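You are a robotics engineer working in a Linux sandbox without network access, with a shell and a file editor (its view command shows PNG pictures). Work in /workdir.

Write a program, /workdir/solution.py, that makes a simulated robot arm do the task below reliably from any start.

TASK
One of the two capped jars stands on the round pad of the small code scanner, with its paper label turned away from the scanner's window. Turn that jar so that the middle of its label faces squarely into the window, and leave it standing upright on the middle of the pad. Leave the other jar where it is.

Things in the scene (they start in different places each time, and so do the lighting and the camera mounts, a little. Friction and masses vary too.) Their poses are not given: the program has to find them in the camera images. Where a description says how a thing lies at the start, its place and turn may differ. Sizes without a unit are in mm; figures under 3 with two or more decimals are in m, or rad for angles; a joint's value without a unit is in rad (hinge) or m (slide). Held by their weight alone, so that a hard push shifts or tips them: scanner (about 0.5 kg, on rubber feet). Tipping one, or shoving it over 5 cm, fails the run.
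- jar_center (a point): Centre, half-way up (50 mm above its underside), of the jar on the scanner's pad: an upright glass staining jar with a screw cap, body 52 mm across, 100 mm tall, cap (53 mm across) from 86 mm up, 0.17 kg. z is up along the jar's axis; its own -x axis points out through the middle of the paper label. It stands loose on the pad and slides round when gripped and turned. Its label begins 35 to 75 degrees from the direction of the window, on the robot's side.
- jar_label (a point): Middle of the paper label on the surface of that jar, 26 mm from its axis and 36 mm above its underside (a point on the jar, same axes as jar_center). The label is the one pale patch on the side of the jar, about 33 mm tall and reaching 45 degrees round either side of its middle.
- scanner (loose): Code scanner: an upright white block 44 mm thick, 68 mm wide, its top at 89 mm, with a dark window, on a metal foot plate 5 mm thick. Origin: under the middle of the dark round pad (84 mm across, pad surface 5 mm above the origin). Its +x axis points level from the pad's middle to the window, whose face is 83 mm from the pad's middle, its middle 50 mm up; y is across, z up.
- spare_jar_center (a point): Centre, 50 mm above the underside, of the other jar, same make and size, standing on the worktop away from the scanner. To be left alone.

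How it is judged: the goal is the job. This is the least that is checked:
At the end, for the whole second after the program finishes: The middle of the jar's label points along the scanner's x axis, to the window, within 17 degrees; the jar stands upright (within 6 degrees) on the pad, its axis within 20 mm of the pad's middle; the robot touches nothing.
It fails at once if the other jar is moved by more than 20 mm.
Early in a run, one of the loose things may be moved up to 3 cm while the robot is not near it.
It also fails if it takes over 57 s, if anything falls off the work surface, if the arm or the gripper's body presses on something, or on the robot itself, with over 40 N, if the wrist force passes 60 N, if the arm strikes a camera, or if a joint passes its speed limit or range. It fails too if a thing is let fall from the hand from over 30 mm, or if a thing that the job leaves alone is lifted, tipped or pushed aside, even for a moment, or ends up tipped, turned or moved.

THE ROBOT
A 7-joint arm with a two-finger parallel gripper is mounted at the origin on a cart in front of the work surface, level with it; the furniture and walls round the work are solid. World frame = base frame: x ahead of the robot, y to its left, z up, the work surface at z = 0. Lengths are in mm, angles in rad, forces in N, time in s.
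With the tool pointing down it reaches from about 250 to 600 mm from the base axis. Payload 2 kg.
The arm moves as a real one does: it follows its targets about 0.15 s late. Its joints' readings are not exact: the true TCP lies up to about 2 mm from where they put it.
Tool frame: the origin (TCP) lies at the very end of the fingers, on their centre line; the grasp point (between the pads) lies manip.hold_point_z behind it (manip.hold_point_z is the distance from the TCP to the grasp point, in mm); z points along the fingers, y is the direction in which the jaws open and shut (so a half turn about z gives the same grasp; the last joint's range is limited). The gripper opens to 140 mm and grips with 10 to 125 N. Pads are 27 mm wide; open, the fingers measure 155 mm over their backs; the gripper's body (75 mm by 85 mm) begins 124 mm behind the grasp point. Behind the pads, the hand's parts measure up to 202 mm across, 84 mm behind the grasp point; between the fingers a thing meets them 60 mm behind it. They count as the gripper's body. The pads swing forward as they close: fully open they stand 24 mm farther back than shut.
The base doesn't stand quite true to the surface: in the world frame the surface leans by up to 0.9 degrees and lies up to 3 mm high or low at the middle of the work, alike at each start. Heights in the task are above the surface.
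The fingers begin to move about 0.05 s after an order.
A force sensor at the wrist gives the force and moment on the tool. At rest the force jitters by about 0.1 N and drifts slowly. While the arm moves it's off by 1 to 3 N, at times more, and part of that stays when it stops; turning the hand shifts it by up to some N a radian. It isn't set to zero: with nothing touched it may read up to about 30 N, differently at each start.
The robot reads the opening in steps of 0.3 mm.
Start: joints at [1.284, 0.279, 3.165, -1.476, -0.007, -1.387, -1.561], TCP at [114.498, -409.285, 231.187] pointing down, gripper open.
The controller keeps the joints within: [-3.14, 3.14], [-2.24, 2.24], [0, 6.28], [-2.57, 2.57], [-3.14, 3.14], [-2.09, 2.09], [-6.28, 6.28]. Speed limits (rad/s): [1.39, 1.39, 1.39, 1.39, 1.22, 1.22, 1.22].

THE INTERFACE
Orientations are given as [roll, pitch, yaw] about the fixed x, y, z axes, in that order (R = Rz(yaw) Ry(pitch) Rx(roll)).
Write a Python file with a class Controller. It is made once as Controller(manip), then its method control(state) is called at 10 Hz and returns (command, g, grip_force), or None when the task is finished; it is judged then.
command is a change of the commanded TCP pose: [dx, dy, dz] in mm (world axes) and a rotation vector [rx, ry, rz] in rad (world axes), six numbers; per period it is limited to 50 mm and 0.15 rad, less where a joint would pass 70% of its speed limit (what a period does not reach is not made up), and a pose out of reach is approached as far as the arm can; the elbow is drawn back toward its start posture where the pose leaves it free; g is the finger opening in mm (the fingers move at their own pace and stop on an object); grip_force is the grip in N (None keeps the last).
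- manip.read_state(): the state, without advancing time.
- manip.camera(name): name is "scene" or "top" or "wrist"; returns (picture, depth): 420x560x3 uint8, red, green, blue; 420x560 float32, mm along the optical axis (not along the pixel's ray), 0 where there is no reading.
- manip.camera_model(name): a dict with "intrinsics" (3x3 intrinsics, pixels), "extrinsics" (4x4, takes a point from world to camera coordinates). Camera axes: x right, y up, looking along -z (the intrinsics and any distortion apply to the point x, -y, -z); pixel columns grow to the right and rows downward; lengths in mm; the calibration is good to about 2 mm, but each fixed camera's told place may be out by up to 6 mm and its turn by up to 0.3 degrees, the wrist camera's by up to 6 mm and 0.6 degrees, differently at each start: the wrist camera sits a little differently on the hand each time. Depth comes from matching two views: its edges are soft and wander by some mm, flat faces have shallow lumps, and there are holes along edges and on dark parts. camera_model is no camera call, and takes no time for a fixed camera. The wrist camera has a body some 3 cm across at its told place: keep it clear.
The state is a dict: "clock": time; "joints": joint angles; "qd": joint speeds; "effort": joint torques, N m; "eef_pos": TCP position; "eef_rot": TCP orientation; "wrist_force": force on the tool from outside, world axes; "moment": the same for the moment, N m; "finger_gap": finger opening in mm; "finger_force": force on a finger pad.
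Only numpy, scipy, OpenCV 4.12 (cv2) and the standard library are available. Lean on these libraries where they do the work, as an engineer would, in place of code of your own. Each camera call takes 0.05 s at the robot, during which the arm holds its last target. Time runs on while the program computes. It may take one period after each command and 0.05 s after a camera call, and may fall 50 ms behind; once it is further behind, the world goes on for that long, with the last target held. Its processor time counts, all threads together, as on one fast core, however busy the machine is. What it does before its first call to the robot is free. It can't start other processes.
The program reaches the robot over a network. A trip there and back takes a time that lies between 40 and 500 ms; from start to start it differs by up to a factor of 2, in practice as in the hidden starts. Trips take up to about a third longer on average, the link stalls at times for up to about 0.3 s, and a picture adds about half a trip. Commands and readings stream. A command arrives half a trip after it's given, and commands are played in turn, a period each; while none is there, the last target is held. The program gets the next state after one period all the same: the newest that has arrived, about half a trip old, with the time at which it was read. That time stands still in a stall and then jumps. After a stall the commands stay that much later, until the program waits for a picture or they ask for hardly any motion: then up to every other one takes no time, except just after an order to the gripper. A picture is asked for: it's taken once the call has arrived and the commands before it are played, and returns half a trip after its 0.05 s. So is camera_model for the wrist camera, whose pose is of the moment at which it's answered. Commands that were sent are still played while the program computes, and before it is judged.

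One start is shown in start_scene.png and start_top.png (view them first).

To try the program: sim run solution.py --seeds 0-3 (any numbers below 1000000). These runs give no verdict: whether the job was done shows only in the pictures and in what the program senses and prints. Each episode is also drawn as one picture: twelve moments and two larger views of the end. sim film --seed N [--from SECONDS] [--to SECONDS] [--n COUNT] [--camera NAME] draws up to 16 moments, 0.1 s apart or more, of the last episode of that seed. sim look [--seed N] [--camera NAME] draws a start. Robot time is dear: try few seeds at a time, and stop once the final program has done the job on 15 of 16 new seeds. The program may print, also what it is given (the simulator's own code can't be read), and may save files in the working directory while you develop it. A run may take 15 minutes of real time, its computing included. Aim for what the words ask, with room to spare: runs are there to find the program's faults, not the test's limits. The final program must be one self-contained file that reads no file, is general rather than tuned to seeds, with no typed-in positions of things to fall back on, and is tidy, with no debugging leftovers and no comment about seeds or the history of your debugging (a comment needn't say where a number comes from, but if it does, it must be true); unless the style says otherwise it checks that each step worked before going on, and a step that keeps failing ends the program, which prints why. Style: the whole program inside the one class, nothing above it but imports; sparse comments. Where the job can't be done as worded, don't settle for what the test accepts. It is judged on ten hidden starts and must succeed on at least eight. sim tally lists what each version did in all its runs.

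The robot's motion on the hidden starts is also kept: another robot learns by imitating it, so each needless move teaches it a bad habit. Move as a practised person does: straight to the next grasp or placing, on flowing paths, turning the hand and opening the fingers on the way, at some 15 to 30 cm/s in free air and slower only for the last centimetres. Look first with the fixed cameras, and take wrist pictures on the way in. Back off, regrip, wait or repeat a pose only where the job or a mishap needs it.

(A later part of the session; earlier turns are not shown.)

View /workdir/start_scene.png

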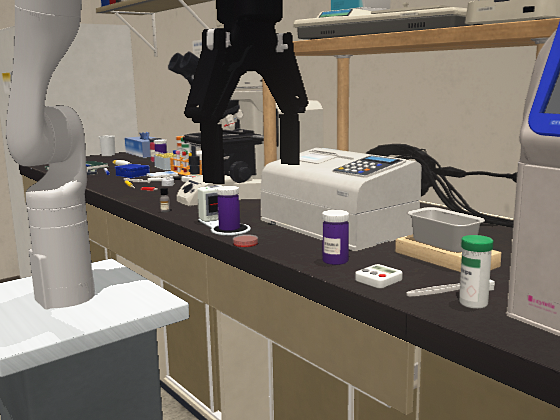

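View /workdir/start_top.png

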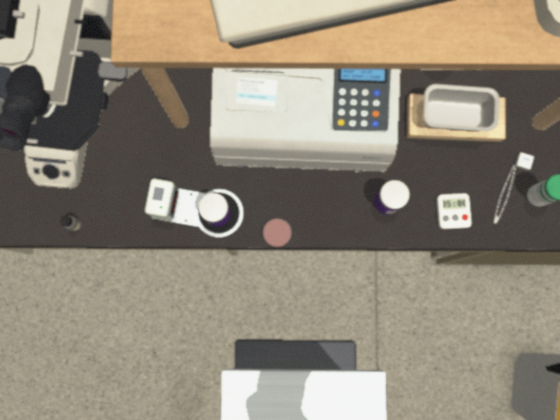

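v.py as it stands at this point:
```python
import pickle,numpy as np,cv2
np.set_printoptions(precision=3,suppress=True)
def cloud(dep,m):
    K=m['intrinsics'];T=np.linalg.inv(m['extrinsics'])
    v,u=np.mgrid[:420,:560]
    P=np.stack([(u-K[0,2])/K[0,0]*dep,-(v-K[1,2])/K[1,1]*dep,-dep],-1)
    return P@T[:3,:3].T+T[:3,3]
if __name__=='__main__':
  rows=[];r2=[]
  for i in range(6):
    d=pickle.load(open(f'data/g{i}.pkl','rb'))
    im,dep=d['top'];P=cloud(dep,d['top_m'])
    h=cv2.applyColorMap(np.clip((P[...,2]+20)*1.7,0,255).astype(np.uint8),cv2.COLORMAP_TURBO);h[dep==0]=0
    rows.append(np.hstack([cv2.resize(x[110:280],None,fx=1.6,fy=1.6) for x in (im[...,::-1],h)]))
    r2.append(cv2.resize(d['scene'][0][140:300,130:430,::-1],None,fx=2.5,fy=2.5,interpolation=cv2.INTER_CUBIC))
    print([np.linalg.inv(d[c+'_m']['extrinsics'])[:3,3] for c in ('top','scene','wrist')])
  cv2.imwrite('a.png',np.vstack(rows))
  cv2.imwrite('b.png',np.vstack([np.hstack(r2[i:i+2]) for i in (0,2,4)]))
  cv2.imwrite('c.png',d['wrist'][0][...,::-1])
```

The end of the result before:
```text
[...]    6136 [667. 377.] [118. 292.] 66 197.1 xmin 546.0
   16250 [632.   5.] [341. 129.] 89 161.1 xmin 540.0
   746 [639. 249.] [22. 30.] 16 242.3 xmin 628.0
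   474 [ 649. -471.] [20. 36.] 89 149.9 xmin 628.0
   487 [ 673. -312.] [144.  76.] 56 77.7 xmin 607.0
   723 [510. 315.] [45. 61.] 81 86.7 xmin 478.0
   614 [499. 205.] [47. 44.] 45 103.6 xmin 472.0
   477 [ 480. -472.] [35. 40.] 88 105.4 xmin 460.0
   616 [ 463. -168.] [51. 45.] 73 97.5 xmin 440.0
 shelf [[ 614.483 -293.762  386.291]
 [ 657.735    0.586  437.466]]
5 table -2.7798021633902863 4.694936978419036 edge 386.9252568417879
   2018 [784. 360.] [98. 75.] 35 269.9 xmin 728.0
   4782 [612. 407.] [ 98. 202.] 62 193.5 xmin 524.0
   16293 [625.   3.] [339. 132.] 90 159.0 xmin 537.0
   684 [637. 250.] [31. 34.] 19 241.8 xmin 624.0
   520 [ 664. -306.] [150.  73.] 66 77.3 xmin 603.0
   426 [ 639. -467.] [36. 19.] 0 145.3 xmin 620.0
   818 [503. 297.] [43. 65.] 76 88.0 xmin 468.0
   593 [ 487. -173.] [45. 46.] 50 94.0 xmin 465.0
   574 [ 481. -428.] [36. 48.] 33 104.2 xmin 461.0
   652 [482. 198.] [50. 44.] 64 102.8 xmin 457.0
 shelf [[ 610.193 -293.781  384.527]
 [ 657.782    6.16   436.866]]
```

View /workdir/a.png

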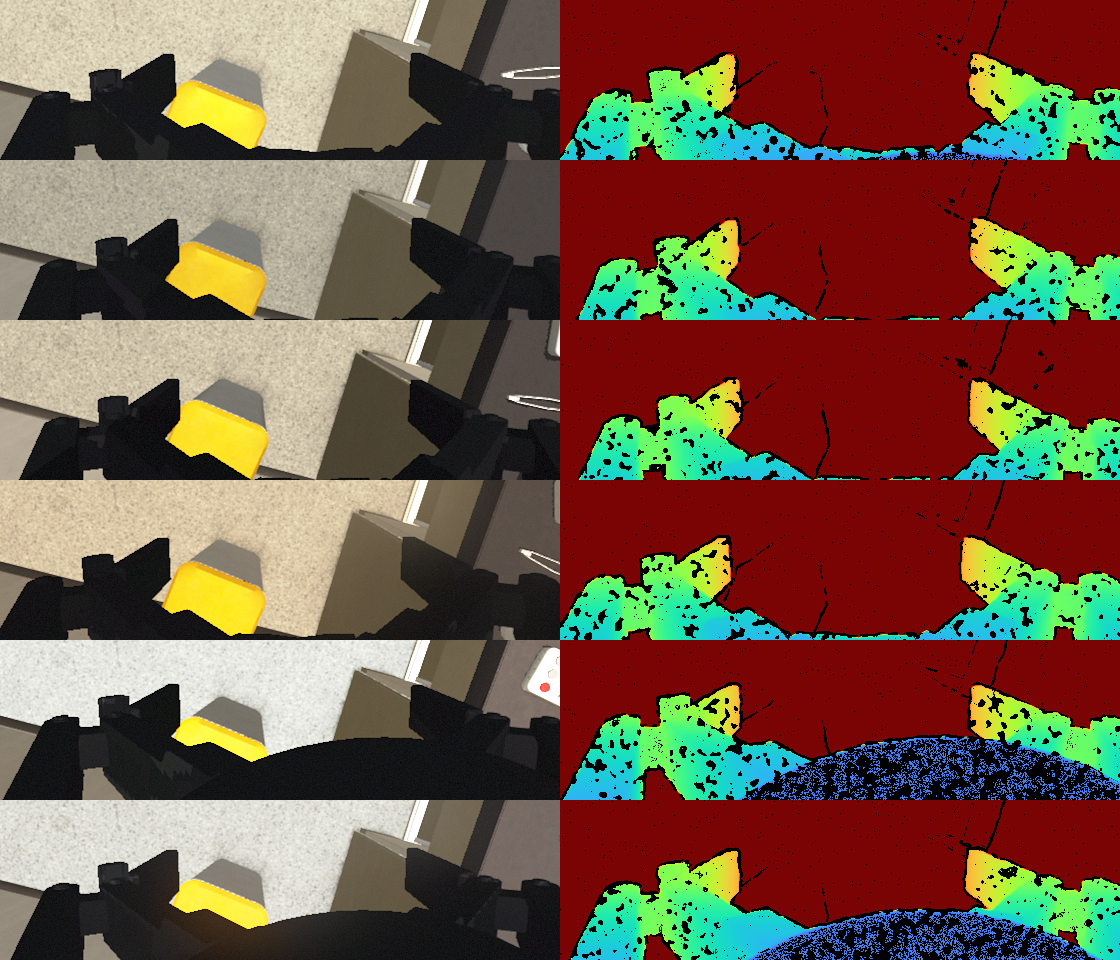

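```bash
cd /workdir; cat > probe.py <<'E'
import numpy as np, pickle, cv2, time
from scipy.spatial.transform import Rotation as Rot
def cloud(dep,m):
    K=m['intrinsics'];T=np.linalg.inv(m['extrinsics'])
    v,u=np.mgrid[:420,:560]
    P=np.stack([(u-K[0,2])/K[0,0]*dep,-(v-K[1,2])/K[1,1]*dep,-dep],-1)
    return P@T[:3,:3].T+T[:3,3]
class Controller:
    def __init__(s,m): s.m=m; s.g=s.run(); s.log=[]
    def control(s,st):
        s.st=st; s.log.append(st); return next(s.g,None)
    def run(s):
        m=s.m; d={'state':s.st}
        for c in ('wrist','top'):
            d[c]=m.camera(c); d[c+'_m']=m.camera_model(c)
        P=cloud(d['top'][1],d['top_m']); z=P[...,2]
        n,L=cv2.connectedComponents(((z>70)&(z<300)&(d['top'][1]>0)).astype(np.uint8))
        B=[]
        for k in range(1,n):
            q=P[L==k]
            if 400<len(q)<1100:
                h=np.percentile(q[:,2],70); B.append(np.r_[q[q[:,2]>h-10][:,:2].mean(0),h])
        cap,blk=min(((a,b) for a in B for b in B),key=lambda ab:abs(np.linalg.norm((ab[0]-ab[1])[:2])-105)+2*abs(ab[0][2]-ab[1][2]-16))
        ax=np.arctan2(*(blk-cap)[1::-1]); f=ax+np.radians(58); t=np.radians(20)
        R1=Rot.from_euler('z',f-np.pi)*Rot.from_euler('y',-t)*Rot.from_euler('x',np.pi)
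        p1=cap-70*R1.apply([0,0,1]); print(cap,np.degrees(ax),p1)
        p0=s.st['eef_pos'];R0=Rot.from_euler('xyz',s.st['eef_rot'])
        mid=(p0+p1)/2+[60,-30,30]
        rv=(R1*R0.inv()).as_rotvec(); N=36;pp,RR=p0,R0
        for i in range(1,N+1):
            u=i/N;u=u*u*(3-2*u)
            p=(1-u)**2*p0+2*u*(1-u)*mid+u*u*p1;R=Rot.from_rotvec(rv*u)*R0
            yield np.r_[p-pp,(R*RR.inv()).as_rotvec()],80,20
            pp,RR=p,R
        d['look']=m.camera('wrist'); d['look_s']=m.read_state(); d['look_m']=m.camera_model('wrist')
        for i in range(6): yield np.zeros(6),80,20
        d['look2']=m.camera('wrist'); d['look2_s']=m.read_state()
        for k in ('look_s','look2_s'):
            st=d[k];print(st['clock'],st['eef_pos']-p1,(Rot.from_euler('xyz',st['eef_rot'])*R1.inv()).as_rotvec(),st['joints'],st['finger_gap'])
        d['top2']=m.camera('top');d['log']=s.log
        pickle.dump(d,open(f'data/p{int(cap[0])}_{int(cap[1])}.pkl','wb'))
E
sim run probe.py --seeds 0-3; ls data pics
cat > v3.py <<'E'
from v import *
import glob
W=[]
for f in sorted(glob.glob('data/p*.pkl')):
    d=pickle.load(open(f,'rb'));im,dep=d['look'];P=cloud(dep,d['look_m'])
    h=cv2.applyColorMap(np.clip((P[...,2]+20)*1.7,0,255).astype(np.uint8),cv2.COLORMAP_TURBO);h[dep==0]=0
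    W.append(cv2.resize(np.hstack([im[40:290,100:500,::-1],h[40:290,100:500]]),None,fx=1.8,fy=1.8))
cv2.imwrite('a.png',np.vstack(W))
E
python3 v3.py
```

View /workdir/a.png

```text
seed 0: ran (8.17 s)
  peaks (forces smoothed over 0.04 s; joint_speed as a share of its limit): {'wrist_N': 0.51, 'joint_speed': 0.7}
  printed:
    [459.86405791 119.10961809 103.83593744] 73.8619445765419 [443.88704421 136.94010176 169.6144209 ]
    5.0417 [-12.06171131 -23.95546211   2.9581999 ] [ 0.01176257  0.00920763 -0.01900929] [-0.19632428  0.33566592  2.67204677 -1.71106929  0.53112198 -1.15965714
     -3.29552701] 79.992
    6.3167 [-11.87972554 -23.9937943    3.02983295] [ 0.01148099  0.00882875 -0.01940991] [-0.27767614  0.32107309  2.78391839 -1.7135133   0.49177066 -1.14112534
     -3.25895581] 79.992
seed 1: ran (9.41 s)
  peaks (forces smoothed over 0.04 s; joint_speed as a share of its limit): {'wrist_N': 0.56, 'joint_speed': 0.7}
  printed:
    [450.00958583 239.5451792  102.76266862] 105.36534592877692 [427.07013321 246.39883722 168.54115207]
    5.6917 [-12.35083869 -34.29748395   3.82582462] [ 0.00838682  0.014876   -0.04825704] [-0.21329317  0.3232087   2.48458695 -1.76526528  0.58292495 -1.05374744
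     -3.02011493] 79.992
    7.3083 [-12.15174324 -34.46265786   3.93892775] [ 0.00821752  0.0144667  -0.04866555] [-0.31489283  0.29804618  2.62590931 -1.76835238  0.52727761 -1.02729575
     -2.96966048] 79.992
seed 2: ran (8.67 s, 0.07 s of it while the program computed)
  peaks (forces smoothed over 0.04 s; joint_speed as a share of its limit): {'wrist_N': 0.51, 'joint_speed': 0.7}
  printed:
    [449.73412941 129.26877051 109.11829525] 77.70751681505764 [432.59724267 145.98756913 174.89677871]
    5.3167 [-11.08434549 -23.92399198   2.82676409] [ 0.01100999  0.00962382 -0.02102301] [-0.17105584  0.31071285  2.61090051 -1.7368788   0.53773993 -1.15668073
     -3.26936287] 79.992
    6.7333 [-10.93879649 -24.09543      2.93625057] [ 0.01074224  0.00925894 -0.02159707] [-0.26075635  0.29349049  2.73276048 -1.73965015  0.49692462 -1.13702242
     -3.23078915] 79.992
seed 3: ran (8.13 s)
  peaks (forces smoothed over 0.04 s; joint_speed as a share of its limit): {'wrist_N': 0.53, 'joint_speed': 0.7}
  printed:
    [462.27823244 147.89051458 104.06188113] 92.32372696593212 [441.47705876 159.74388068 169.84036458]
    5.0 [-3.44521313 -7.48257344  0.9174719 ] [ 0.00306286  0.00351026 -0.00935171] [-0.20634022  0.30696962  2.63358658 -1.76732284  0.54980327 -1.04504575
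     -3.05063548] 79.992
    6.2917 [-3.22253806 -7.51494805  0.97395143] [ 0.00270498  0.00311918 -0.00962389] [-0.29335986  0.29146526  2.74998387 -1.76979868  0.50792302 -1.02606706
     -3.01238875] 79.992
seed 0 drawn, picture: /workdir/pics/film_10_0.png
seed 1 drawn, picture: /workdir/pics/film_10_1.png
seed 2 drawn, picture: /workdir/pics/film_10_2.png
seed 3 drawn, picture: /workdir/pics/film_10_3.png
4 run
data:
g0.pkl
g1.pkl
g2.pkl
g3.pkl
g4.pkl
g5.pkl
p449_129.pkl
p450_239.pkl
p459_119.pkl
p462_147.pkl

pics:
film_10_0.png
film_10_1.png
film_10_2.png
film_10_3.png
```

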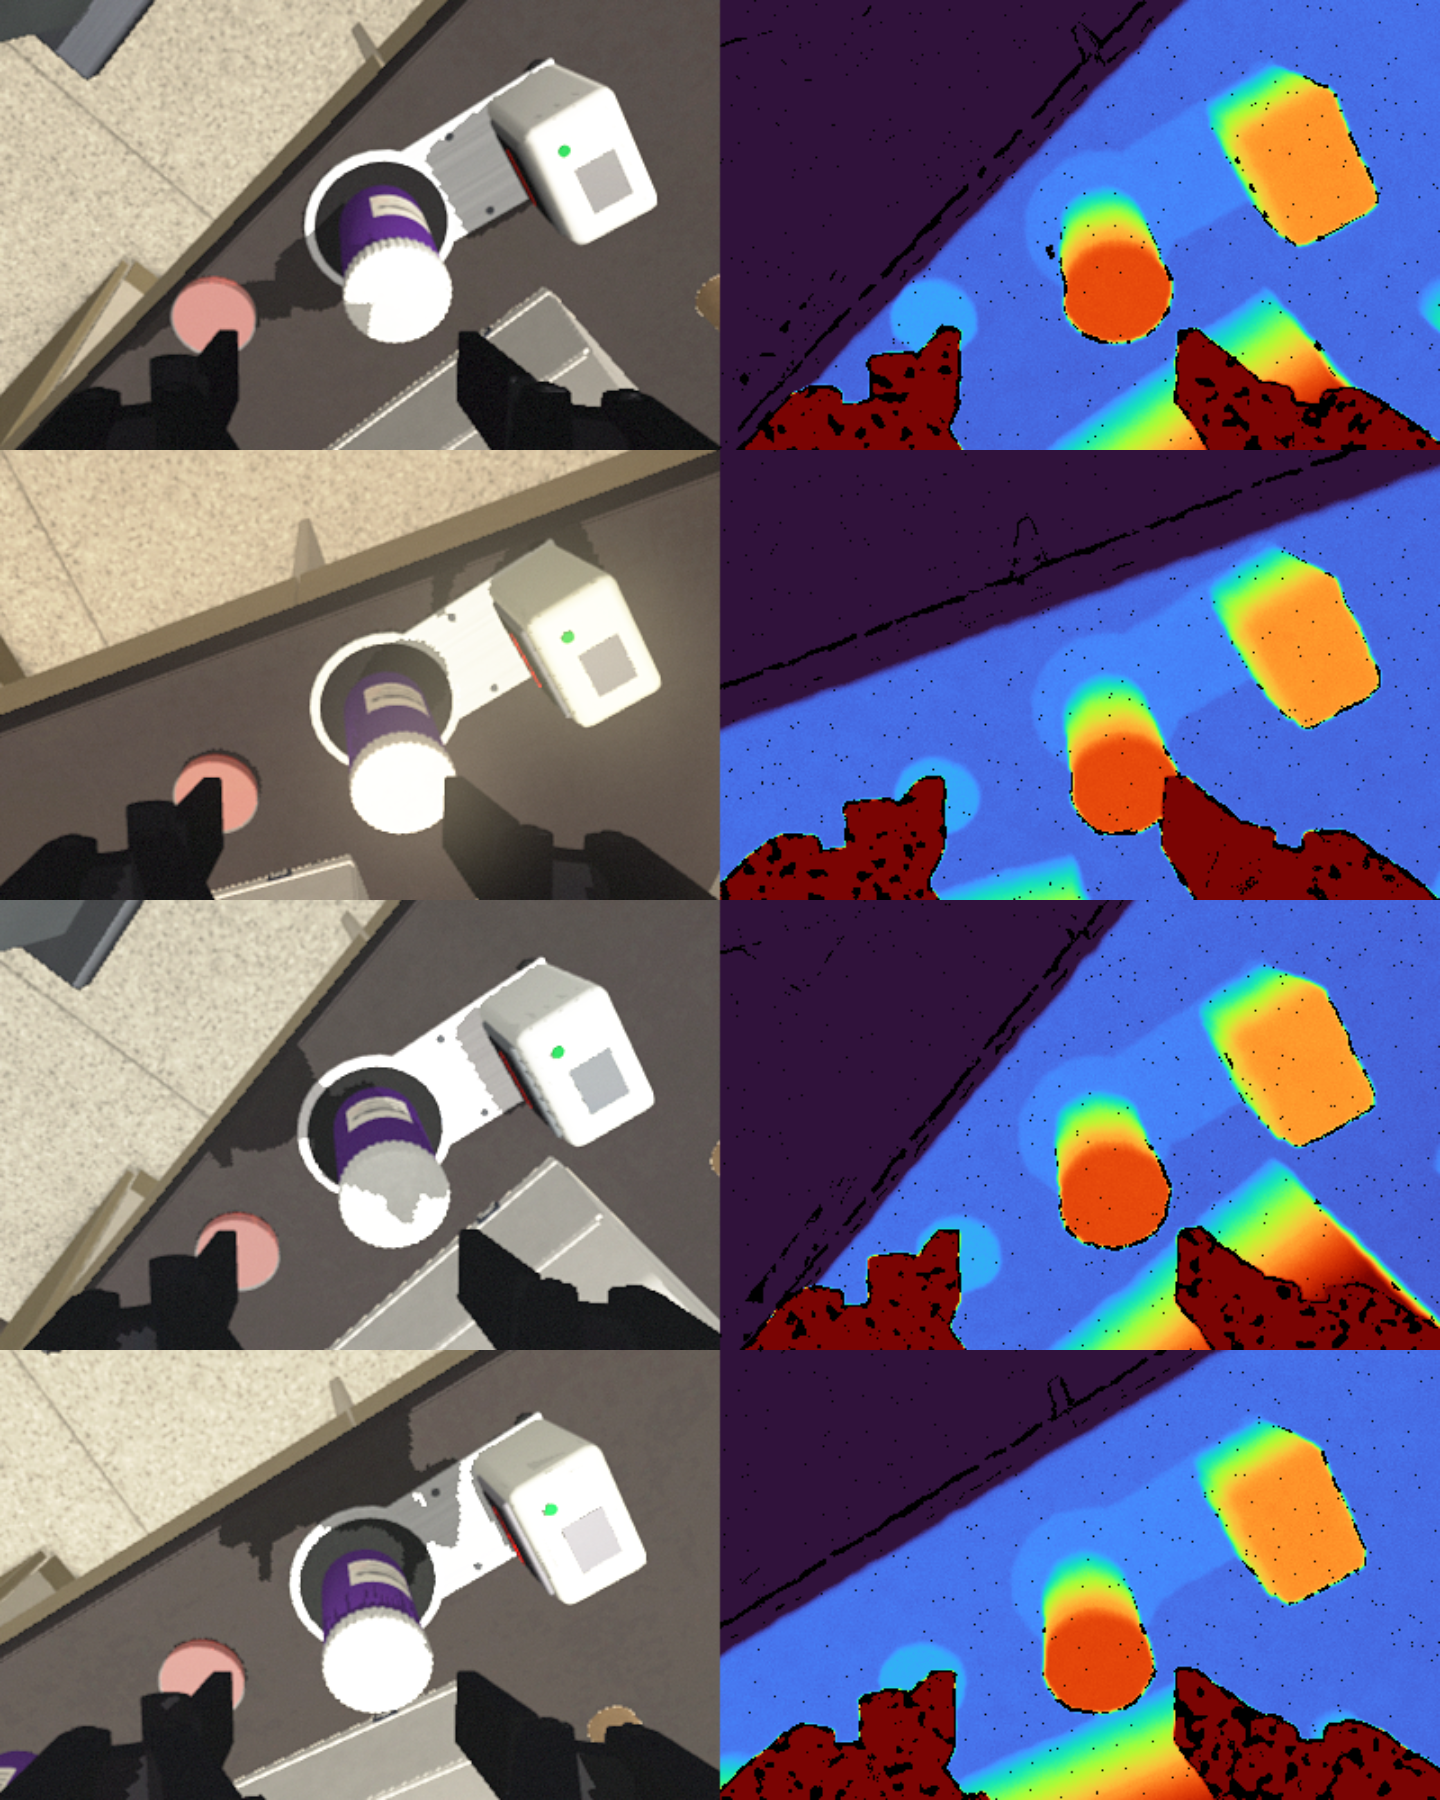

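```bash
cd /workdir; cat > solution.py <<'E'
import cv2
import numpy as np
from scipy import ndimage
from scipy.optimize import least_squares
from scipy.spatial.transform import Rotation as Rot


class Controller:
    """Turns the jar on the scanner's pad until its label faces the window.

    Lengths are in mm and angles in rad. The hand's "facing" is the compass direction
    of its camera side (tool -x); the jaws lie across it.
    """

    DT = 0.1
    JAR_RADIUS, JAR_HEIGHT = 26.0, 100.0
    CAP_RADIUS, CAP_HEIGHT = 26.5, 14.0
    LABEL_HEIGHT, LABEL_HALF_ARC = 36.0, np.radians(45)
    LABEL_START = np.radians(55)
    PAD_RADIUS = 42.0
    BLOCK_DISTANCE, BLOCK_BELOW_CAP = 105.0, 16.0
    PAD_HALF_WIDTH, OPEN_SETBACK = 13.5, 24.0

    OPENING, GRIP_FORCE, GRIP_DEPTH, LIFT = 80.0, 25.0, 28.0, 5.0
    VIEW_TILT, VIEW_DISTANCE = np.radians(18), 70.0
    SPEED, TURN_RATE = 270.0, 0.72
    FORCE_LIMIT = 20.0
    ANGLE_TOLERANCE, CENTRE_TOLERANCE = np.radians(7), 6.0
    ATTEMPTS = 3

    class Failure(Exception):
        pass

    def __init__(self, manip):
        self.manip = manip
        self.state = None
        self.gap = 140.0
        self.steps = self.job()

    def control(self, state):
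        self.state = state
        try:
            return next(self.steps, None)
        except self.Failure as reason:
            print("Stopped:", reason)
            return None

    # The job

    def job(self):
        cap, axis = self.survey()
        yield from self.travel(*self.view_pose(cap, axis + self.robot_side(cap, axis) * self.LABEL_START))
        scene = yield from self.inspect(cap)
        for _ in range(self.ATTEMPTS):
            if (yield from self.grasp(scene)):
                yield from self.turn(scene)
                cap, label = scene["pad"] + [0, 0, self.JAR_HEIGHT], scene["axis"]
            else:
                print("The jaws did not close on the cap.")
                cap, label = scene["cap"], scene["label"]
            yield from self.withdraw(cap, label)
            scene = yield from self.inspect(cap)
            angle = abs(self.wrap(scene["axis"] - scene["label"]))
            offset = np.linalg.norm((scene["cap"] - scene["pad"])[:2])
            print(f"Label {np.degrees(angle):.1f} deg from the window, jar {offset:.1f} mm from the pad's middle.")
            if angle < self.ANGLE_TOLERANCE and offset < self.CENTRE_TOLERANCE:
                return
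        raise self.Failure(f"the jar is still not in place after {self.ATTEMPTS} attempts")

    def survey(self):
        """Calibrates the wrist camera and finds the jar and the scanner from above."""
        picture, depth = self.manip.camera("wrist")
        model = self.manip.camera_model("wrist")
        self.sync()
        self.lens = model["intrinsics"]
        told = np.linalg.inv(model["extrinsics"] @ self.hand_matrix())
        self.mount = self.calibrate(picture, depth, told)
        model = self.manip.camera_model("top")
        for _ in range(self.ATTEMPTS):
            depth = self.manip.camera("top")[1]
            self.surroundings = self.cloud(depth, model["intrinsics"], np.linalg.inv(model["extrinsics"]))
            found = self.find_cap_and_block(self.surroundings)
            if found:
                cap, block = found
                points = self.surroundings
                self.surroundings = points[(points[:, 2] > cap[2] + 15) & (np.linalg.norm(points - cap, axis=1) < 260)]
                return cap, self.heading(block - cap)
        raise self.Failure("the top camera shows no jar in front of a scanner")

    def inspect(self, cap):
        """Measures the jar and the scanner with the wrist camera, shifting the view if it must."""
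        for attempt in range(self.ATTEMPTS):
            picture, depth = self.manip.camera("wrist")
            self.sync()
            scene = self.measure(picture, depth, self.hand_matrix() @ self.mount, cap)
            if scene and scene["label"] is not None:
                return scene
            print("No clear view of the jar and its label.")
            if attempt < self.ATTEMPTS - 1:
                facing = self.facing()
                if scene:
                    cap = scene["cap"]
                    facing += 0.6 * self.robot_side(cap, scene["axis"]) * (1, -2)[attempt]
                else:
                    cap = cap + [0, 0, 25]
                yield from self.follow([self.pos, self.view_pose(cap, facing)[0]], self.view_pose(cap, facing)[1], 120)
        raise self.Failure("the wrist camera cannot make out the jar, its label and the scanner")

    def grasp(self, scene):
        cap = scene["cap"]
        goal = cap - [0, 0, self.GRIP_DEPTH]
        facing = self.choose_facing(scene)
        above = cap + [0, 0, 40]
        yield from self.follow([self.pos, above, above, goal], self.hand(facing), 140, turn_span=(0, 0.8), braking=0.7)
        yield from self.settle()
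        self.gap = 0.0
        gap = yield from self.wait_for_jaws()
        return abs(gap - 2 * self.CAP_RADIUS) < 5

    def turn(self, scene):
        """Turns and centres the jar in one low hop, so that it does not drag the scanner."""
        goal = self.pos + np.r_[(scene["pad"] - scene["cap"])[:2], 0]
        rot = Rot.from_euler("z", self.wrap(scene["axis"] - scene["label"])) * self.rot
        up = np.array([0, 0, self.LIFT * 4 / 3])
        yield from self.follow([self.pos, self.pos + up, goal + up, goal], rot, 25)
        yield from self.settle()

    def withdraw(self, cap, label):
        """Lets go and rises to where the label can be seen."""
        self.gap = self.OPENING
        yield from self.wait_for_jaws()
        facing = label + np.clip(self.wrap(self.facing() - label), -0.5, 0.5)
        goal, rot = self.view_pose(cap, facing)
        above = np.r_[self.pos[:2], cap[2] + 40]
        yield from self.follow([self.pos, above, above, goal], rot, 160, turn_span=(0.25, 1))

    # Planning

    def view_pose(self, cap, facing):
        rot = self.hand(facing, self.VIEW_TILT)
        return cap - rot.apply([0, 0, self.VIEW_DISTANCE]), rot

    def choose_facing(self, scene):
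        """The facing nearest the present one that keeps the hand clear of tall neighbours all through the turn."""
        tip = scene["cap"] - [0, 0, self.GRIP_DEPTH]
        points = self.surroundings - tip
        points = points[np.linalg.norm(points[:, :2], axis=1) < 140][::3]
        now = self.facing()
        if not len(points):
            return now
        # Boxes round the pads, the knuckles and the body: half thickness, half span, lower and upper end.
        boxes = np.array([[14, 55, 0, 70], [20, 90, 55, 145], [45, 65, 140, 260]])
        step = np.radians(5)
        shifts = np.arange(-36, 37) * step
        room = []
        for angle in now + shifts:
            local = np.abs(Rot.from_euler("z", -angle).apply(points))[:, None]
            outside = np.dstack([local[..., :2] - boxes[:, :2],
                                 np.maximum(boxes[:, 2] - local[..., 2], local[..., 2] - boxes[:, 3])])
            room.append(np.linalg.norm(outside.clip(0), axis=2).min())
        sweep = np.linspace(0, self.wrap(scene["axis"] - scene["label"]), 16)
        choices = shifts[np.abs(shifts) < 1.6]
        worst = np.interp(choices[:, None] + sweep, shifts, room).min(axis=1)
        best = np.argmax(np.minimum(worst, 25) - 3 * np.abs(choices))
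        if worst[best] < 3:
            raise self.Failure("there is no room to turn the hand round the jar")
        return now + choices[best]

    # Motion

    def travel(self, goal, rot):
        """Swings round the base to the goal, keeping its height until near it."""
        bend = self.wrap(self.heading(goal) - self.heading(self.pos))
        reach = 0.7 * 4 / 3 * np.tan(bend / 4)
        leave = self.pos + reach * np.cross([0, 0, 1], self.pos)
        arrive = goal - reach * np.cross([0, 0, 1], goal)
        arrive[2] = max(self.pos[2], goal[2])
        self.gap = self.OPENING
        swing = abs(self.wrap(self.facing(rot) - self.facing()) - bend)
        yield from self.follow([self.pos, leave, arrive, goal], rot, self.SPEED, wrist_turn=1.1 * swing, braking=0.7)

    def follow(self, knots, rot, speed, turn_span=(0, 1), braking=0.5, wrist_turn=0.0):
        """Moves along a Bezier curve with eased ends, turning to rot over turn_span of the way."""
        u = np.linspace(0, 1, 200)
        curve = np.array(knots, float)[:, None] * np.ones((1, len(u), 1))
        while len(curve) > 1:
            curve = curve[:-1] + u[:, None] * np.diff(curve, axis=0)
        curve = curve[0]
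        length = np.r_[0, np.cumsum(np.linalg.norm(np.diff(curve, axis=0), axis=1))]
        start, turn = self.rot, (rot * self.rot.inv()).as_rotvec()
        turning = max(np.linalg.norm(turn), wrist_turn) / self.TURN_RATE
        cruise = max(length[-1] / speed, turning / (turn_span[1] - turn_span[0]), 0.3)
        count = int(np.ceil((cruise + (0.4 + braking) / 2) / self.DT))
        t = (np.arange(count) + 0.5) * self.DT
        pace = np.minimum(t / 0.4, (count * self.DT - t) / braking).clip(0, 1)
        progress = np.cumsum(pace ** 2 * (3 - 2 * pace))
        progress /= progress[-1]
        turned = np.interp(progress, turn_span, [0, 1])
        turned[1:-1] = np.convolve(turned, [0.25, 0.5, 0.25], "valid")
        rest = self.state["wrist_force"]
        for s, share in zip(progress, turned):
            if np.linalg.norm(self.state["wrist_force"] - rest) > self.FORCE_LIMIT:
                raise self.Failure("the hand ran into something")
            pos = np.array([np.interp(s * length[-1], length, c) for c in curve.T])
            yield self.command(pos, Rot.from_rotvec(share * turn) * start)

    def command(self, pos, rot):
        change = np.r_[pos - self.pos, (rot * self.rot.inv()).as_rotvec()]
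        self.pos, self.rot = pos, rot
        return change, self.gap, self.GRIP_FORCE

    def settle(self):
        """Holds until the readings show the hand at its target."""
        for _ in range(20):
            miss = (Rot.from_euler("xyz", self.state["eef_rot"]) * self.rot.inv()).magnitude()
            if np.linalg.norm(self.state["eef_pos"] - self.pos) < 2.5 and miss < 0.03:
                return
            yield self.command(self.pos, self.rot)
        raise self.Failure("the hand did not reach its target")

    def wait_for_jaws(self):
        """Holds until the jaws have opened, or have stopped on something; returns their gap."""
        for _ in range(30):
            before = self.state
            yield self.command(self.pos, self.rot)
            gap = self.state["finger_gap"]
            if self.gap > 0:
                done = gap > self.gap - 12
            else:
                still = self.state["clock"] > before["clock"] and abs(gap - before["finger_gap"]) < 0.7
                done = gap < 40 or (still and self.state["finger_force"] > 0.3 * self.GRIP_FORCE)
            if done:
                return gap
        raise self.Failure("the jaws do not follow their order")

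    def sync(self):
        """Takes the resting hand's measured pose as the commanded one."""
        self.state = self.manip.read_state()
        self.pos = np.array(self.state["eef_pos"], float)
        self.rot = Rot.from_euler("xyz", self.state["eef_rot"])

    # Vision

    def calibrate(self, picture, depth, told):
        """Corrects the camera's place on the hand from where the open fingertips appear."""
        half = self.state["finger_gap"] / 2
        corners = np.array([[-self.PAD_HALF_WIDTH, y, -self.OPEN_SETBACK] for y in (half, -half)])
        grey = picture.mean(axis=2)
        seen = []
        for (u, v), inward in zip(self.project(corners, told).round().astype(int), (1, -1)):
            window = np.s_[v - 25:v + 40, u - 25:u + 26]
            shade, near = grey[window][:, ::inward], ((depth > 0) & (depth < 300))[window][:, ::inward]
            near = ndimage.binary_opening(ndimage.binary_closing(near, iterations=2), iterations=2)
            if near.sum() < 200:
                raise self.Failure("the wrist camera does not show the fingertips")
            top = np.flatnonzero(near.any(axis=1))[0]
            side = int(np.median([np.flatnonzero(row)[-1] for row in near[top + 4:top + 16] if row.any()]))
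            side = self.edge(shade[top + 5:top + 15].mean(axis=0), side)
            top = self.edge(-shade[:, int(side) - 4:int(side) - 1].mean(axis=1), top)
            seen.append([u + inward * (side - 25), v + top - 25])

        def corrected(x):
            change = np.eye(4)
            change[:3, :3], change[:3, 3] = Rot.from_rotvec(0.005 * x[3:]).as_matrix(), 3 * x[:3]
            return told @ change

        fit = least_squares(lambda x: np.r_[2 * (self.project(corners, corrected(x)) - seen).ravel(), x], np.zeros(6))
        return corrected(fit.x)

    @staticmethod
    def edge(profile, near):
        """Where the profile rises most steeply within a few samples of near."""
        rise = np.diff(profile)
        first = max(near - 6, 1)
        peak = first + np.argmax(rise[first:min(near + 6, len(rise) - 1)])
        weight = rise[peak - 1:peak + 2].clip(1e-6)
        return peak + 0.5 + (weight[2] - weight[0]) / weight.sum()

    def find_cap_and_block(self, points):
        """Middles of the tops of the jar's cap and of the scanner block beside it."""
        cell = 3.0
        points = points[(points[:, 2] > 72) & (points[:, 2] < 122) & (np.linalg.norm(points[:, :2], axis=1) < 750)]
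        if not len(points):
            return None
        index = tuple(((points[:, :2] - points[:, :2].min(axis=0)) / cell + 4).astype(int).T)
        grid = np.zeros((index[0].max() + 5, index[1].max() + 5), bool)
        grid[index] = True
        grid = ndimage.binary_opening(ndimage.binary_closing(grid), np.ones((5, 5)))
        blobs, count = ndimage.label(grid)
        tops = []
        for k in range(1, count + 1):
            blob = points[blobs[index] == k]
            height = np.median(blob[:, 2])
            height = np.median(blob[blob[:, 2] > height - 3, 2])
            flat = blob[np.abs(blob[:, 2] - height) < 6]
            size = np.sort(cv2.minAreaRect(flat[:, :2].astype(np.float32))[1])
            tops.append((np.r_[flat[:, :2].mean(axis=0), height], size))
        best, found = 25.0, None
        for cap, cap_size in tops:
            for block, block_size in tops:
                misfit = np.r_[(np.linalg.norm((block - cap)[:2]) - self.BLOCK_DISTANCE) / 8,
                               (cap[2] - block[2] - self.BLOCK_BELOW_CAP) / 3,
                               (cap_size - 2 * self.CAP_RADIUS) / 7, (block_size - [44, 68]) / 7]
                if misfit @ misfit < best:
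                    best, found = misfit @ misfit, (cap, block)
        return found

    def measure(self, picture, depth, camera, expected):
        """Cap, pad, scanner axis and label direction in one wrist picture."""
        points = self.cloud(depth, self.lens, camera)
        found = self.find_cap_and_block(points[np.linalg.norm((points - expected)[:, :2], axis=1) < 200])
        if not found:
            return None
        cap, block = found
        picture = picture.astype(np.float32)
        shade = cv2.GaussianBlur(np.sqrt(picture[..., 1]), (0, 0), 0.7)
        view = self.heading(camera[:3, 3] - cap)
        around = np.linspace(-np.pi, np.pi, 72, endpoint=False)

        # The cap's outline is its lower rim on the near side and its upper rim on the far side.
        normals = self.level(view + around)
        rim = self.CAP_RADIUS * normals - np.outer(np.abs(around) < 1.4, [0, 0, self.CAP_HEIGHT])
        cap = self.fit_outline(shade, camera, cap, rim, -normals, 5)
        foot = cap - [0, 0, self.JAR_HEIGHT]
        normals = self.level(view + around[np.abs(around) < 2.0])
        pad = self.fit_outline(shade, camera, foot, self.PAD_RADIUS * normals, normals, 18)
        if abs(np.linalg.norm((block - pad)[:2]) - self.BLOCK_DISTANCE) > 8:
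            return None
        return {"cap": cap, "pad": pad, "axis": self.heading(block - pad),
                "label": self.find_label(picture, camera, foot, view)}

    def fit_outline(self, shade, camera, centre, rim, brighter, reach):
        """Slides an outline level about centre to where the picture brightens most across it."""
        for offsets in (np.arange(-reach, reach + 1.0), np.arange(-1, 1.1, 0.2)):
            centres = centre + np.stack(np.meshgrid(offsets, offsets, [0]), axis=-1).reshape(-1, 1, 3)
            contrast = (self.sample(shade, centres + rim + 0.8 * brighter, camera)
                        - self.sample(shade, centres + rim - 0.8 * brighter, camera))
            centre = centres[np.argmax(np.tanh(contrast / 5).sum(axis=1)), 0]
        return centre

    def find_label(self, picture, camera, foot, view):
        """Unrolls the visible side of the jar and fits the label's arc to its pale part."""
        angles = view + np.radians(np.arange(-72, 72.5, 0.5))
        heights = self.LABEL_HEIGHT + np.arange(-12, 13, 2)
        surface = foot + self.JAR_RADIUS * self.level(angles) + heights[:, None, None] * [0, 0, 1]
        pale = np.percentile(self.sample(picture, surface, camera).min(axis=2), 70, axis=0)
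        low, high = np.percentile(pale, [8, 75])
        if high - low < 30:
            return None
        pale = np.clip(2 * (pale - low) / (high - low) - 0.5, 0, 1)
        middles = view + np.radians(np.arange(-60, 60.1, 0.25))
        arcs = np.clip(0.5 + (self.LABEL_HALF_ARC - np.abs(angles - middles[:, None])) / 0.2, 0, 1)
        misfit = ((arcs - pale) ** 2).mean(axis=1)
        return middles[np.argmin(misfit)] if misfit.min() < 0.12 else None

    def sample(self, image, points, camera):
        return cv2.remap(image, self.project(points, camera).astype(np.float32), None, cv2.INTER_LINEAR)

    def project(self, points, camera):
        local = (points - camera[:3, 3]) @ camera[:3, :3] * [1, -1, -1]
        return local[..., :2] / local[..., 2:] * np.diag(self.lens)[:2] + self.lens[:2, 2]

    @staticmethod
    def cloud(depth, lens, camera):
        v, u = np.nonzero(depth)
        rays = np.c_[(u - lens[0, 2]) / lens[0, 0], (lens[1, 2] - v) / lens[1, 1], -np.ones(len(u))]
        return rays * depth[v, u, None] @ camera[:3, :3].T + camera[:3, 3]

    # Geometry

    def hand_matrix(self):
        matrix = np.eye(4)
        matrix[:3, :3], matrix[:3, 3] = self.rot.as_matrix(), self.pos
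        return matrix

    def facing(self, rot=None):
        return self.heading((self.rot if rot is None else rot).apply([-1, 0, 0]))

    def robot_side(self, cap, axis):
        """+1 if the robot stands anticlockwise of the scanner's axis, as seen from the jar; else -1."""
        return np.sign(self.wrap(self.heading(-cap) - axis))

    @staticmethod
    def hand(facing, tilt=0.0):
        return Rot.from_euler("xyz", [np.pi, -tilt, facing - np.pi])

    @staticmethod
    def level(angles):
        return np.c_[np.cos(angles), np.sin(angles), np.zeros(len(angles))]

    @staticmethod
    def heading(vector):
        return np.arctan2(vector[1], vector[0])

    @staticmethod
    def wrap(angle):
        return (angle + np.pi) % (2 * np.pi) - np.pi
E
cat > off.py <<'E'
from v import *
import glob,time
from solution import *
def setp(c,st):
    c.state=st;c.pos=st['eef_pos'];c.rot=Rot.from_euler('xyz',st['eef_rot'])
def draw(c,im,cam,s,S=4):
    o=c.project(s['pad'],cam).astype(int)-[90,90]
    o=np.clip(o,0,None)
    big=cv2.resize(im[o[1]:o[1]+190,o[0]:o[0]+230,::-1],None,fx=S,fy=S,interpolation=cv2.INTER_CUBIC)
    def pts(P,col):
        for u,v in (c.project(P,cam)-o+.5)*S-.5: cv2.circle(big,(round(u),round(v)),1,col,-1)
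    L=c.level(np.linspace(0,6.28,50))
    pts(s['cap']+26.5*L,(0,0,255));pts(s['pad']+42*L,(0,255,0))
    a=c.level([s['axis'],s['axis']+np.pi/2])
    for y in (-30,0,30): pts(s['pad']+np.arange(30,130,4)[:,None]*a[0]+y*a[1],(255,0,0))
    if s['label'] is not None:
      for da in (-45,0,45): pts(s['cap']+26*c.level([s['label']+np.radians(da)])+np.arange(-80,-46,6)[:,None]*[0,0,1],(0,255,255))
    out=np.zeros((190*S,230*S,3),np.uint8);out[:big.shape[0],:big.shape[1]]=big
    return out
if __name__=='__main__':
  W=[]
  for f in sorted(glob.glob('data/[gp]*.pkl')):
    d=pickle.load(open(f,'rb'));c=Controller(None);setp(c,d['state']);c.lens=d['wrist_m']['intrinsics']
    told=np.linalg.inv(d['wrist_m']['extrinsics']@c.hand_matrix())
    c.mount=c.calibrate(*d['wrist'],told)
    t=time.time();r=c.find_cap_and_block(c.cloud(d['top'][1],d['top_m']['intrinsics'],np.linalg.inv(d['top_m']['extrinsics'])))
    print(f,'cal',(c.mount-told)[:3,3],r,time.time()-t)
    if 'look' in d:
      for k in ('look','look2'):
        setp(c,d[k+'_s']);cam=c.hand_matrix()@c.mount
        t=time.time();s=c.measure(*d[k],cam,r[0]);t=time.time()-t
        P=c.cloud(d[k][1],c.lens,cam);q=P[(abs(P[:,2])<15)&(np.linalg.norm(P-s['pad'],axis=1)<90)]
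        print('   ',s['cap'],s['pad'],np.degrees([s['axis'],s['label']]),'table',np.median(q[:,2]),t)
      W.append(draw(c,d[k][0],cam,s))
      print('  qd',abs(np.array([x['qd'] for x in d['log']])).max(0))
  cv2.imwrite('a.png',np.vstack([np.hstack(W[:2]),np.hstack(W[2:4])]))
E
python3 off.py
```

View /workdir/a.png

```text
data/g0.pkl cal [-0.857  2.34   2.069] (array([462.79 , 148.37 , 104.273]), array([457.99 , 257.745,  88.599])) 0.03890419006347656
data/g1.pkl cal [-3.724  3.609  1.132] (array([459.455, 119.283, 102.899]), array([489.771, 217.95 ,  86.36 ])) 0.02614307403564453
data/g2.pkl cal [-4.643  3.538 -1.247] (array([449.899, 130.152, 108.632]), array([472.145, 231.951,  91.844])) 0.03008413314819336
data/g3.pkl cal [-3.314 -1.242  0.363] (array([450.17, 239.57, 102.14]), array([423.419, 341.967,  84.483])) 0.02700972557067871
data/g4.pkl cal [ 3.766  3.744 -1.617] (array([497.119, 204.379, 103.363]), array([508.47 , 315.066,  86.348])) 0.02649402618408203
data/g5.pkl cal [ 0.369  2.424 -4.496] (array([480.463, 196.676, 102.343]), array([503.286, 296.74 ,  87.442])) 0.023322343826293945
data/p449_129.pkl cal [-4.645  3.533 -1.261] (array([449.359, 129.234, 108.827]), array([472.697, 232.502,  92.806])) 0.026385784149169922
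    [448.672 134.548 103.01 ] [450.472 132.948   3.01 ] [ 79.966 111.537] table -0.7687909640416422 0.04002094268798828
    [447.592 131.205 103.649] [449.392 129.805   3.649] [ 79.875 111.219] table -0.17121423753167164 0.034879446029663086
  qd [0.776 0.344 0.532 0.348 0.451 0.184 0.853]
data/p450_239.pkl cal [-3.308 -1.228  0.417] (array([450.149, 239.763, 102.328]), array([421.893, 341.99 ,  85.294])) 0.025152921676635742
    [458.7   236.715 102.582] [457.7   238.115   2.582] [107.351 154.463] table -1.684580488318943 0.0380706787109375
    [457.6   232.624 103.211] [456.6   234.224   3.211] [107.088 153.645] table -0.9822159895635423 0.03852224349975586
  qd [0.866 0.452 0.702 0.408 0.623 0.226 0.853]
data/p459_119.pkl cal [-3.764  3.567  0.956] (array([460.213, 119.076, 103.407]), array([488.348, 217.268,  87.366])) 0.026881694793701172
    [458.915 121.299 101.852] [460.715 116.899   1.852] [ 76.996 141.063] table -2.211056441161162 0.04102635383605957
    [457.734 118.287 102.58 ] [459.734 114.087   2.58 ] [ 77.114 140.606] table -1.5217454603258602 0.03766989707946777
  qd [0.769 0.332 0.486 0.341 0.423 0.191 0.853]
data/p462_147.pkl cal [-0.847  2.408  2.094] (array([462.011, 147.942, 103.783]), array([458.168, 257.608,  89.692])) 0.025684118270874023
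    [467.707 157.246 103.132] [466.907 159.846   3.132] [ 95.333 133.395] table -0.9511588950408907 0.04054546356201172
    [466.508 154.007 103.701] [465.908 156.807   3.701] [ 95.269 133.272] table -0.27922322092700824 0.03742241859436035
  qd [0.771 0.351 0.529 0.351 0.514 0.213 0.852]
```

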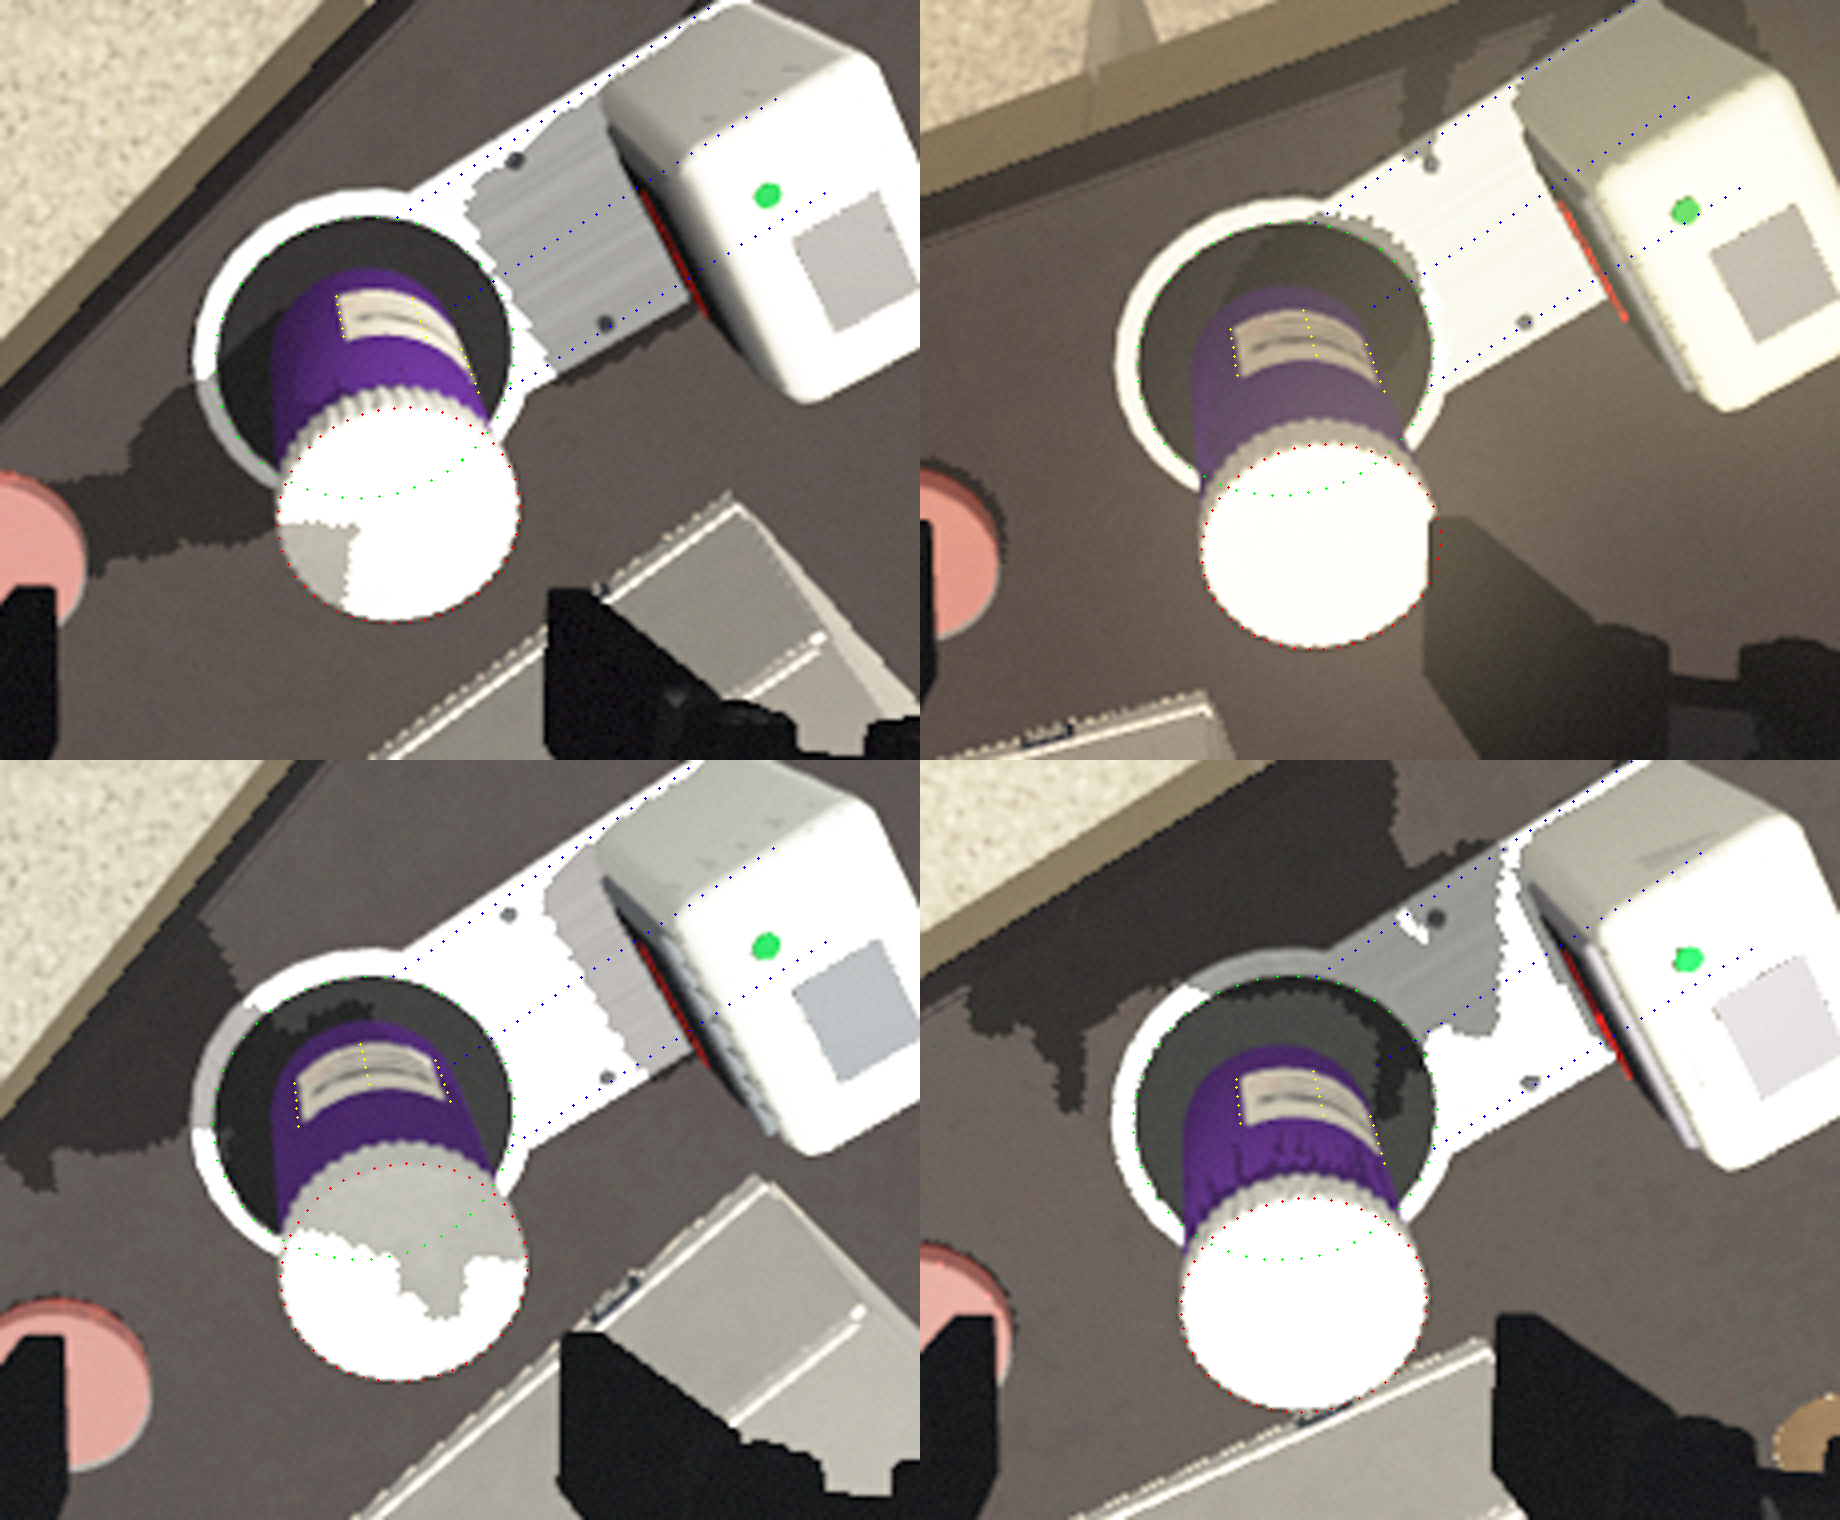

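```bash
cd /workdir; python3 - <<'E'
import pickle,numpy as np
np.set_printoptions(precision=2,suppress=True,linewidth=150)
d=pickle.load(open('data/p450_239.pkl','rb'))
for s in d['log'][::2]: print(round(s['clock'],2),s['eef_pos'],s['qd'],s['finger_gap'],s['wrist_force'])
E
```

```text
0.0 [ 114.49 -409.28  231.17] [-0. -0.  0.  0.  0.  0.  0.] 139.92000000000002 [ 1.04 -6.8  -3.06]
1.64 [ 114.51 -409.27  231.2 ] [ 0.  0. -0. -0.  0.  0.  0.] 139.92000000000002 [ 1.12 -6.67 -3.08]
1.85 [ 114.53 -409.26  231.18] [ 0. -0. -0.  0.  0. -0. -0.] 139.92000000000002 [ 1.08 -6.74 -2.92]
2.04 [ 115.38 -407.95  231.13] [-0.03 -0.05 -0.02 -0.07  0.    0.03 -0.01] 101.11200000000001 [ 0.66 -6.92 -3.06]
2.24 [ 121.75 -399.19  231.01] [-0.09 -0.15 -0.07 -0.21 -0.    0.09 -0.04] 79.992 [ 2.35 -6.39 -3.61]
2.44 [ 134.18 -381.78  230.87] [-0.15 -0.23 -0.11 -0.31 -0.01  0.14 -0.08] 79.992 [ 0.08 -7.82 -2.84]
2.65 [ 153.03 -354.74  230.45] [-0.21 -0.29 -0.15 -0.36 -0.01  0.16 -0.12] 79.992 [ 1.54 -6.43 -1.83]
2.85 [ 175.03 -321.84  229.61] [-0.29 -0.34 -0.21 -0.41 -0.03  0.18 -0.19] 79.992 [ 1.8  -7.06 -2.86]
3.04 [ 199.51 -283.51  228.19] [-0.36 -0.34 -0.27 -0.4  -0.03  0.19 -0.27] 79.992 [ 0.82 -8.13 -3.68]
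3.24 [ 226.71 -238.31  225.89] [-0.43 -0.31 -0.34 -0.35 -0.03  0.19 -0.38] 79.992 [ 1.3  -5.36 -4.98]
3.45 [ 255.77 -186.8   222.56] [-0.5  -0.22 -0.43 -0.26 -0.01  0.2  -0.52] 79.992 [ 1.14 -5.93 -1.36]
3.65 [ 283.13 -134.41  218.33] [-0.55 -0.1  -0.51 -0.16  0.07  0.22 -0.67] 79.992 [ 1.77 -5.83 -5.36]
3.85 [309.29 -80.41 213.19] [-0.52  0.07 -0.62 -0.05  0.2   0.23 -0.81] 79.992 [ 2.26 -4.83 -4.43]
4.03 [330.92 -31.92 208.04] [-0.38  0.21 -0.69  0.05  0.34  0.18 -0.85] 79.992 [ 1.32 -3.29 -3.82]
4.24 [350.27  14.77 202.3 ] [-0.38  0.32 -0.56  0.11  0.49  0.09 -0.85] 79.992 [ 1.62 -5.71 -3.37]
4.45 [365.62  54.85 196.79] [-0.49  0.4  -0.39  0.15  0.59 -0.01 -0.85] 79.992 [ 1.05 -5.33 -1.5 ]
4.64 [378.69  91.6  191.54] [-0.72  0.45 -0.14  0.19  0.62 -0.09 -0.81] 79.992 [ 3.31 -5.84 -2.25]
4.83 [391.47 130.43 185.87] [-0.86  0.38  0.19  0.22  0.45 -0.09 -0.54] 79.992 [ 1.56 -4.65 -2.32]
5.04 [402.31 166.93 180.  ] [-0.68  0.26  0.27  0.2   0.26 -0.06 -0.27] 79.992 [ 0.41 -4.49 -2.34]
6.28 [414.9  212.01 172.49] [-0.  0. -0.  0. -0. -0. -0.] 79.992 [ 1.08 -4.9  -2.29]
6.48 [414.87 211.98 172.44] [ 0.  0.  0. -0. -0. -0.  0.] 79.992 [ 1.15 -4.84 -2.46]
6.68 [414.86 211.96 172.4 ] [-0.15 -0.04  0.22 -0.   -0.09  0.04  0.08] 79.992 [ 0.98 -4.96 -2.58]
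```

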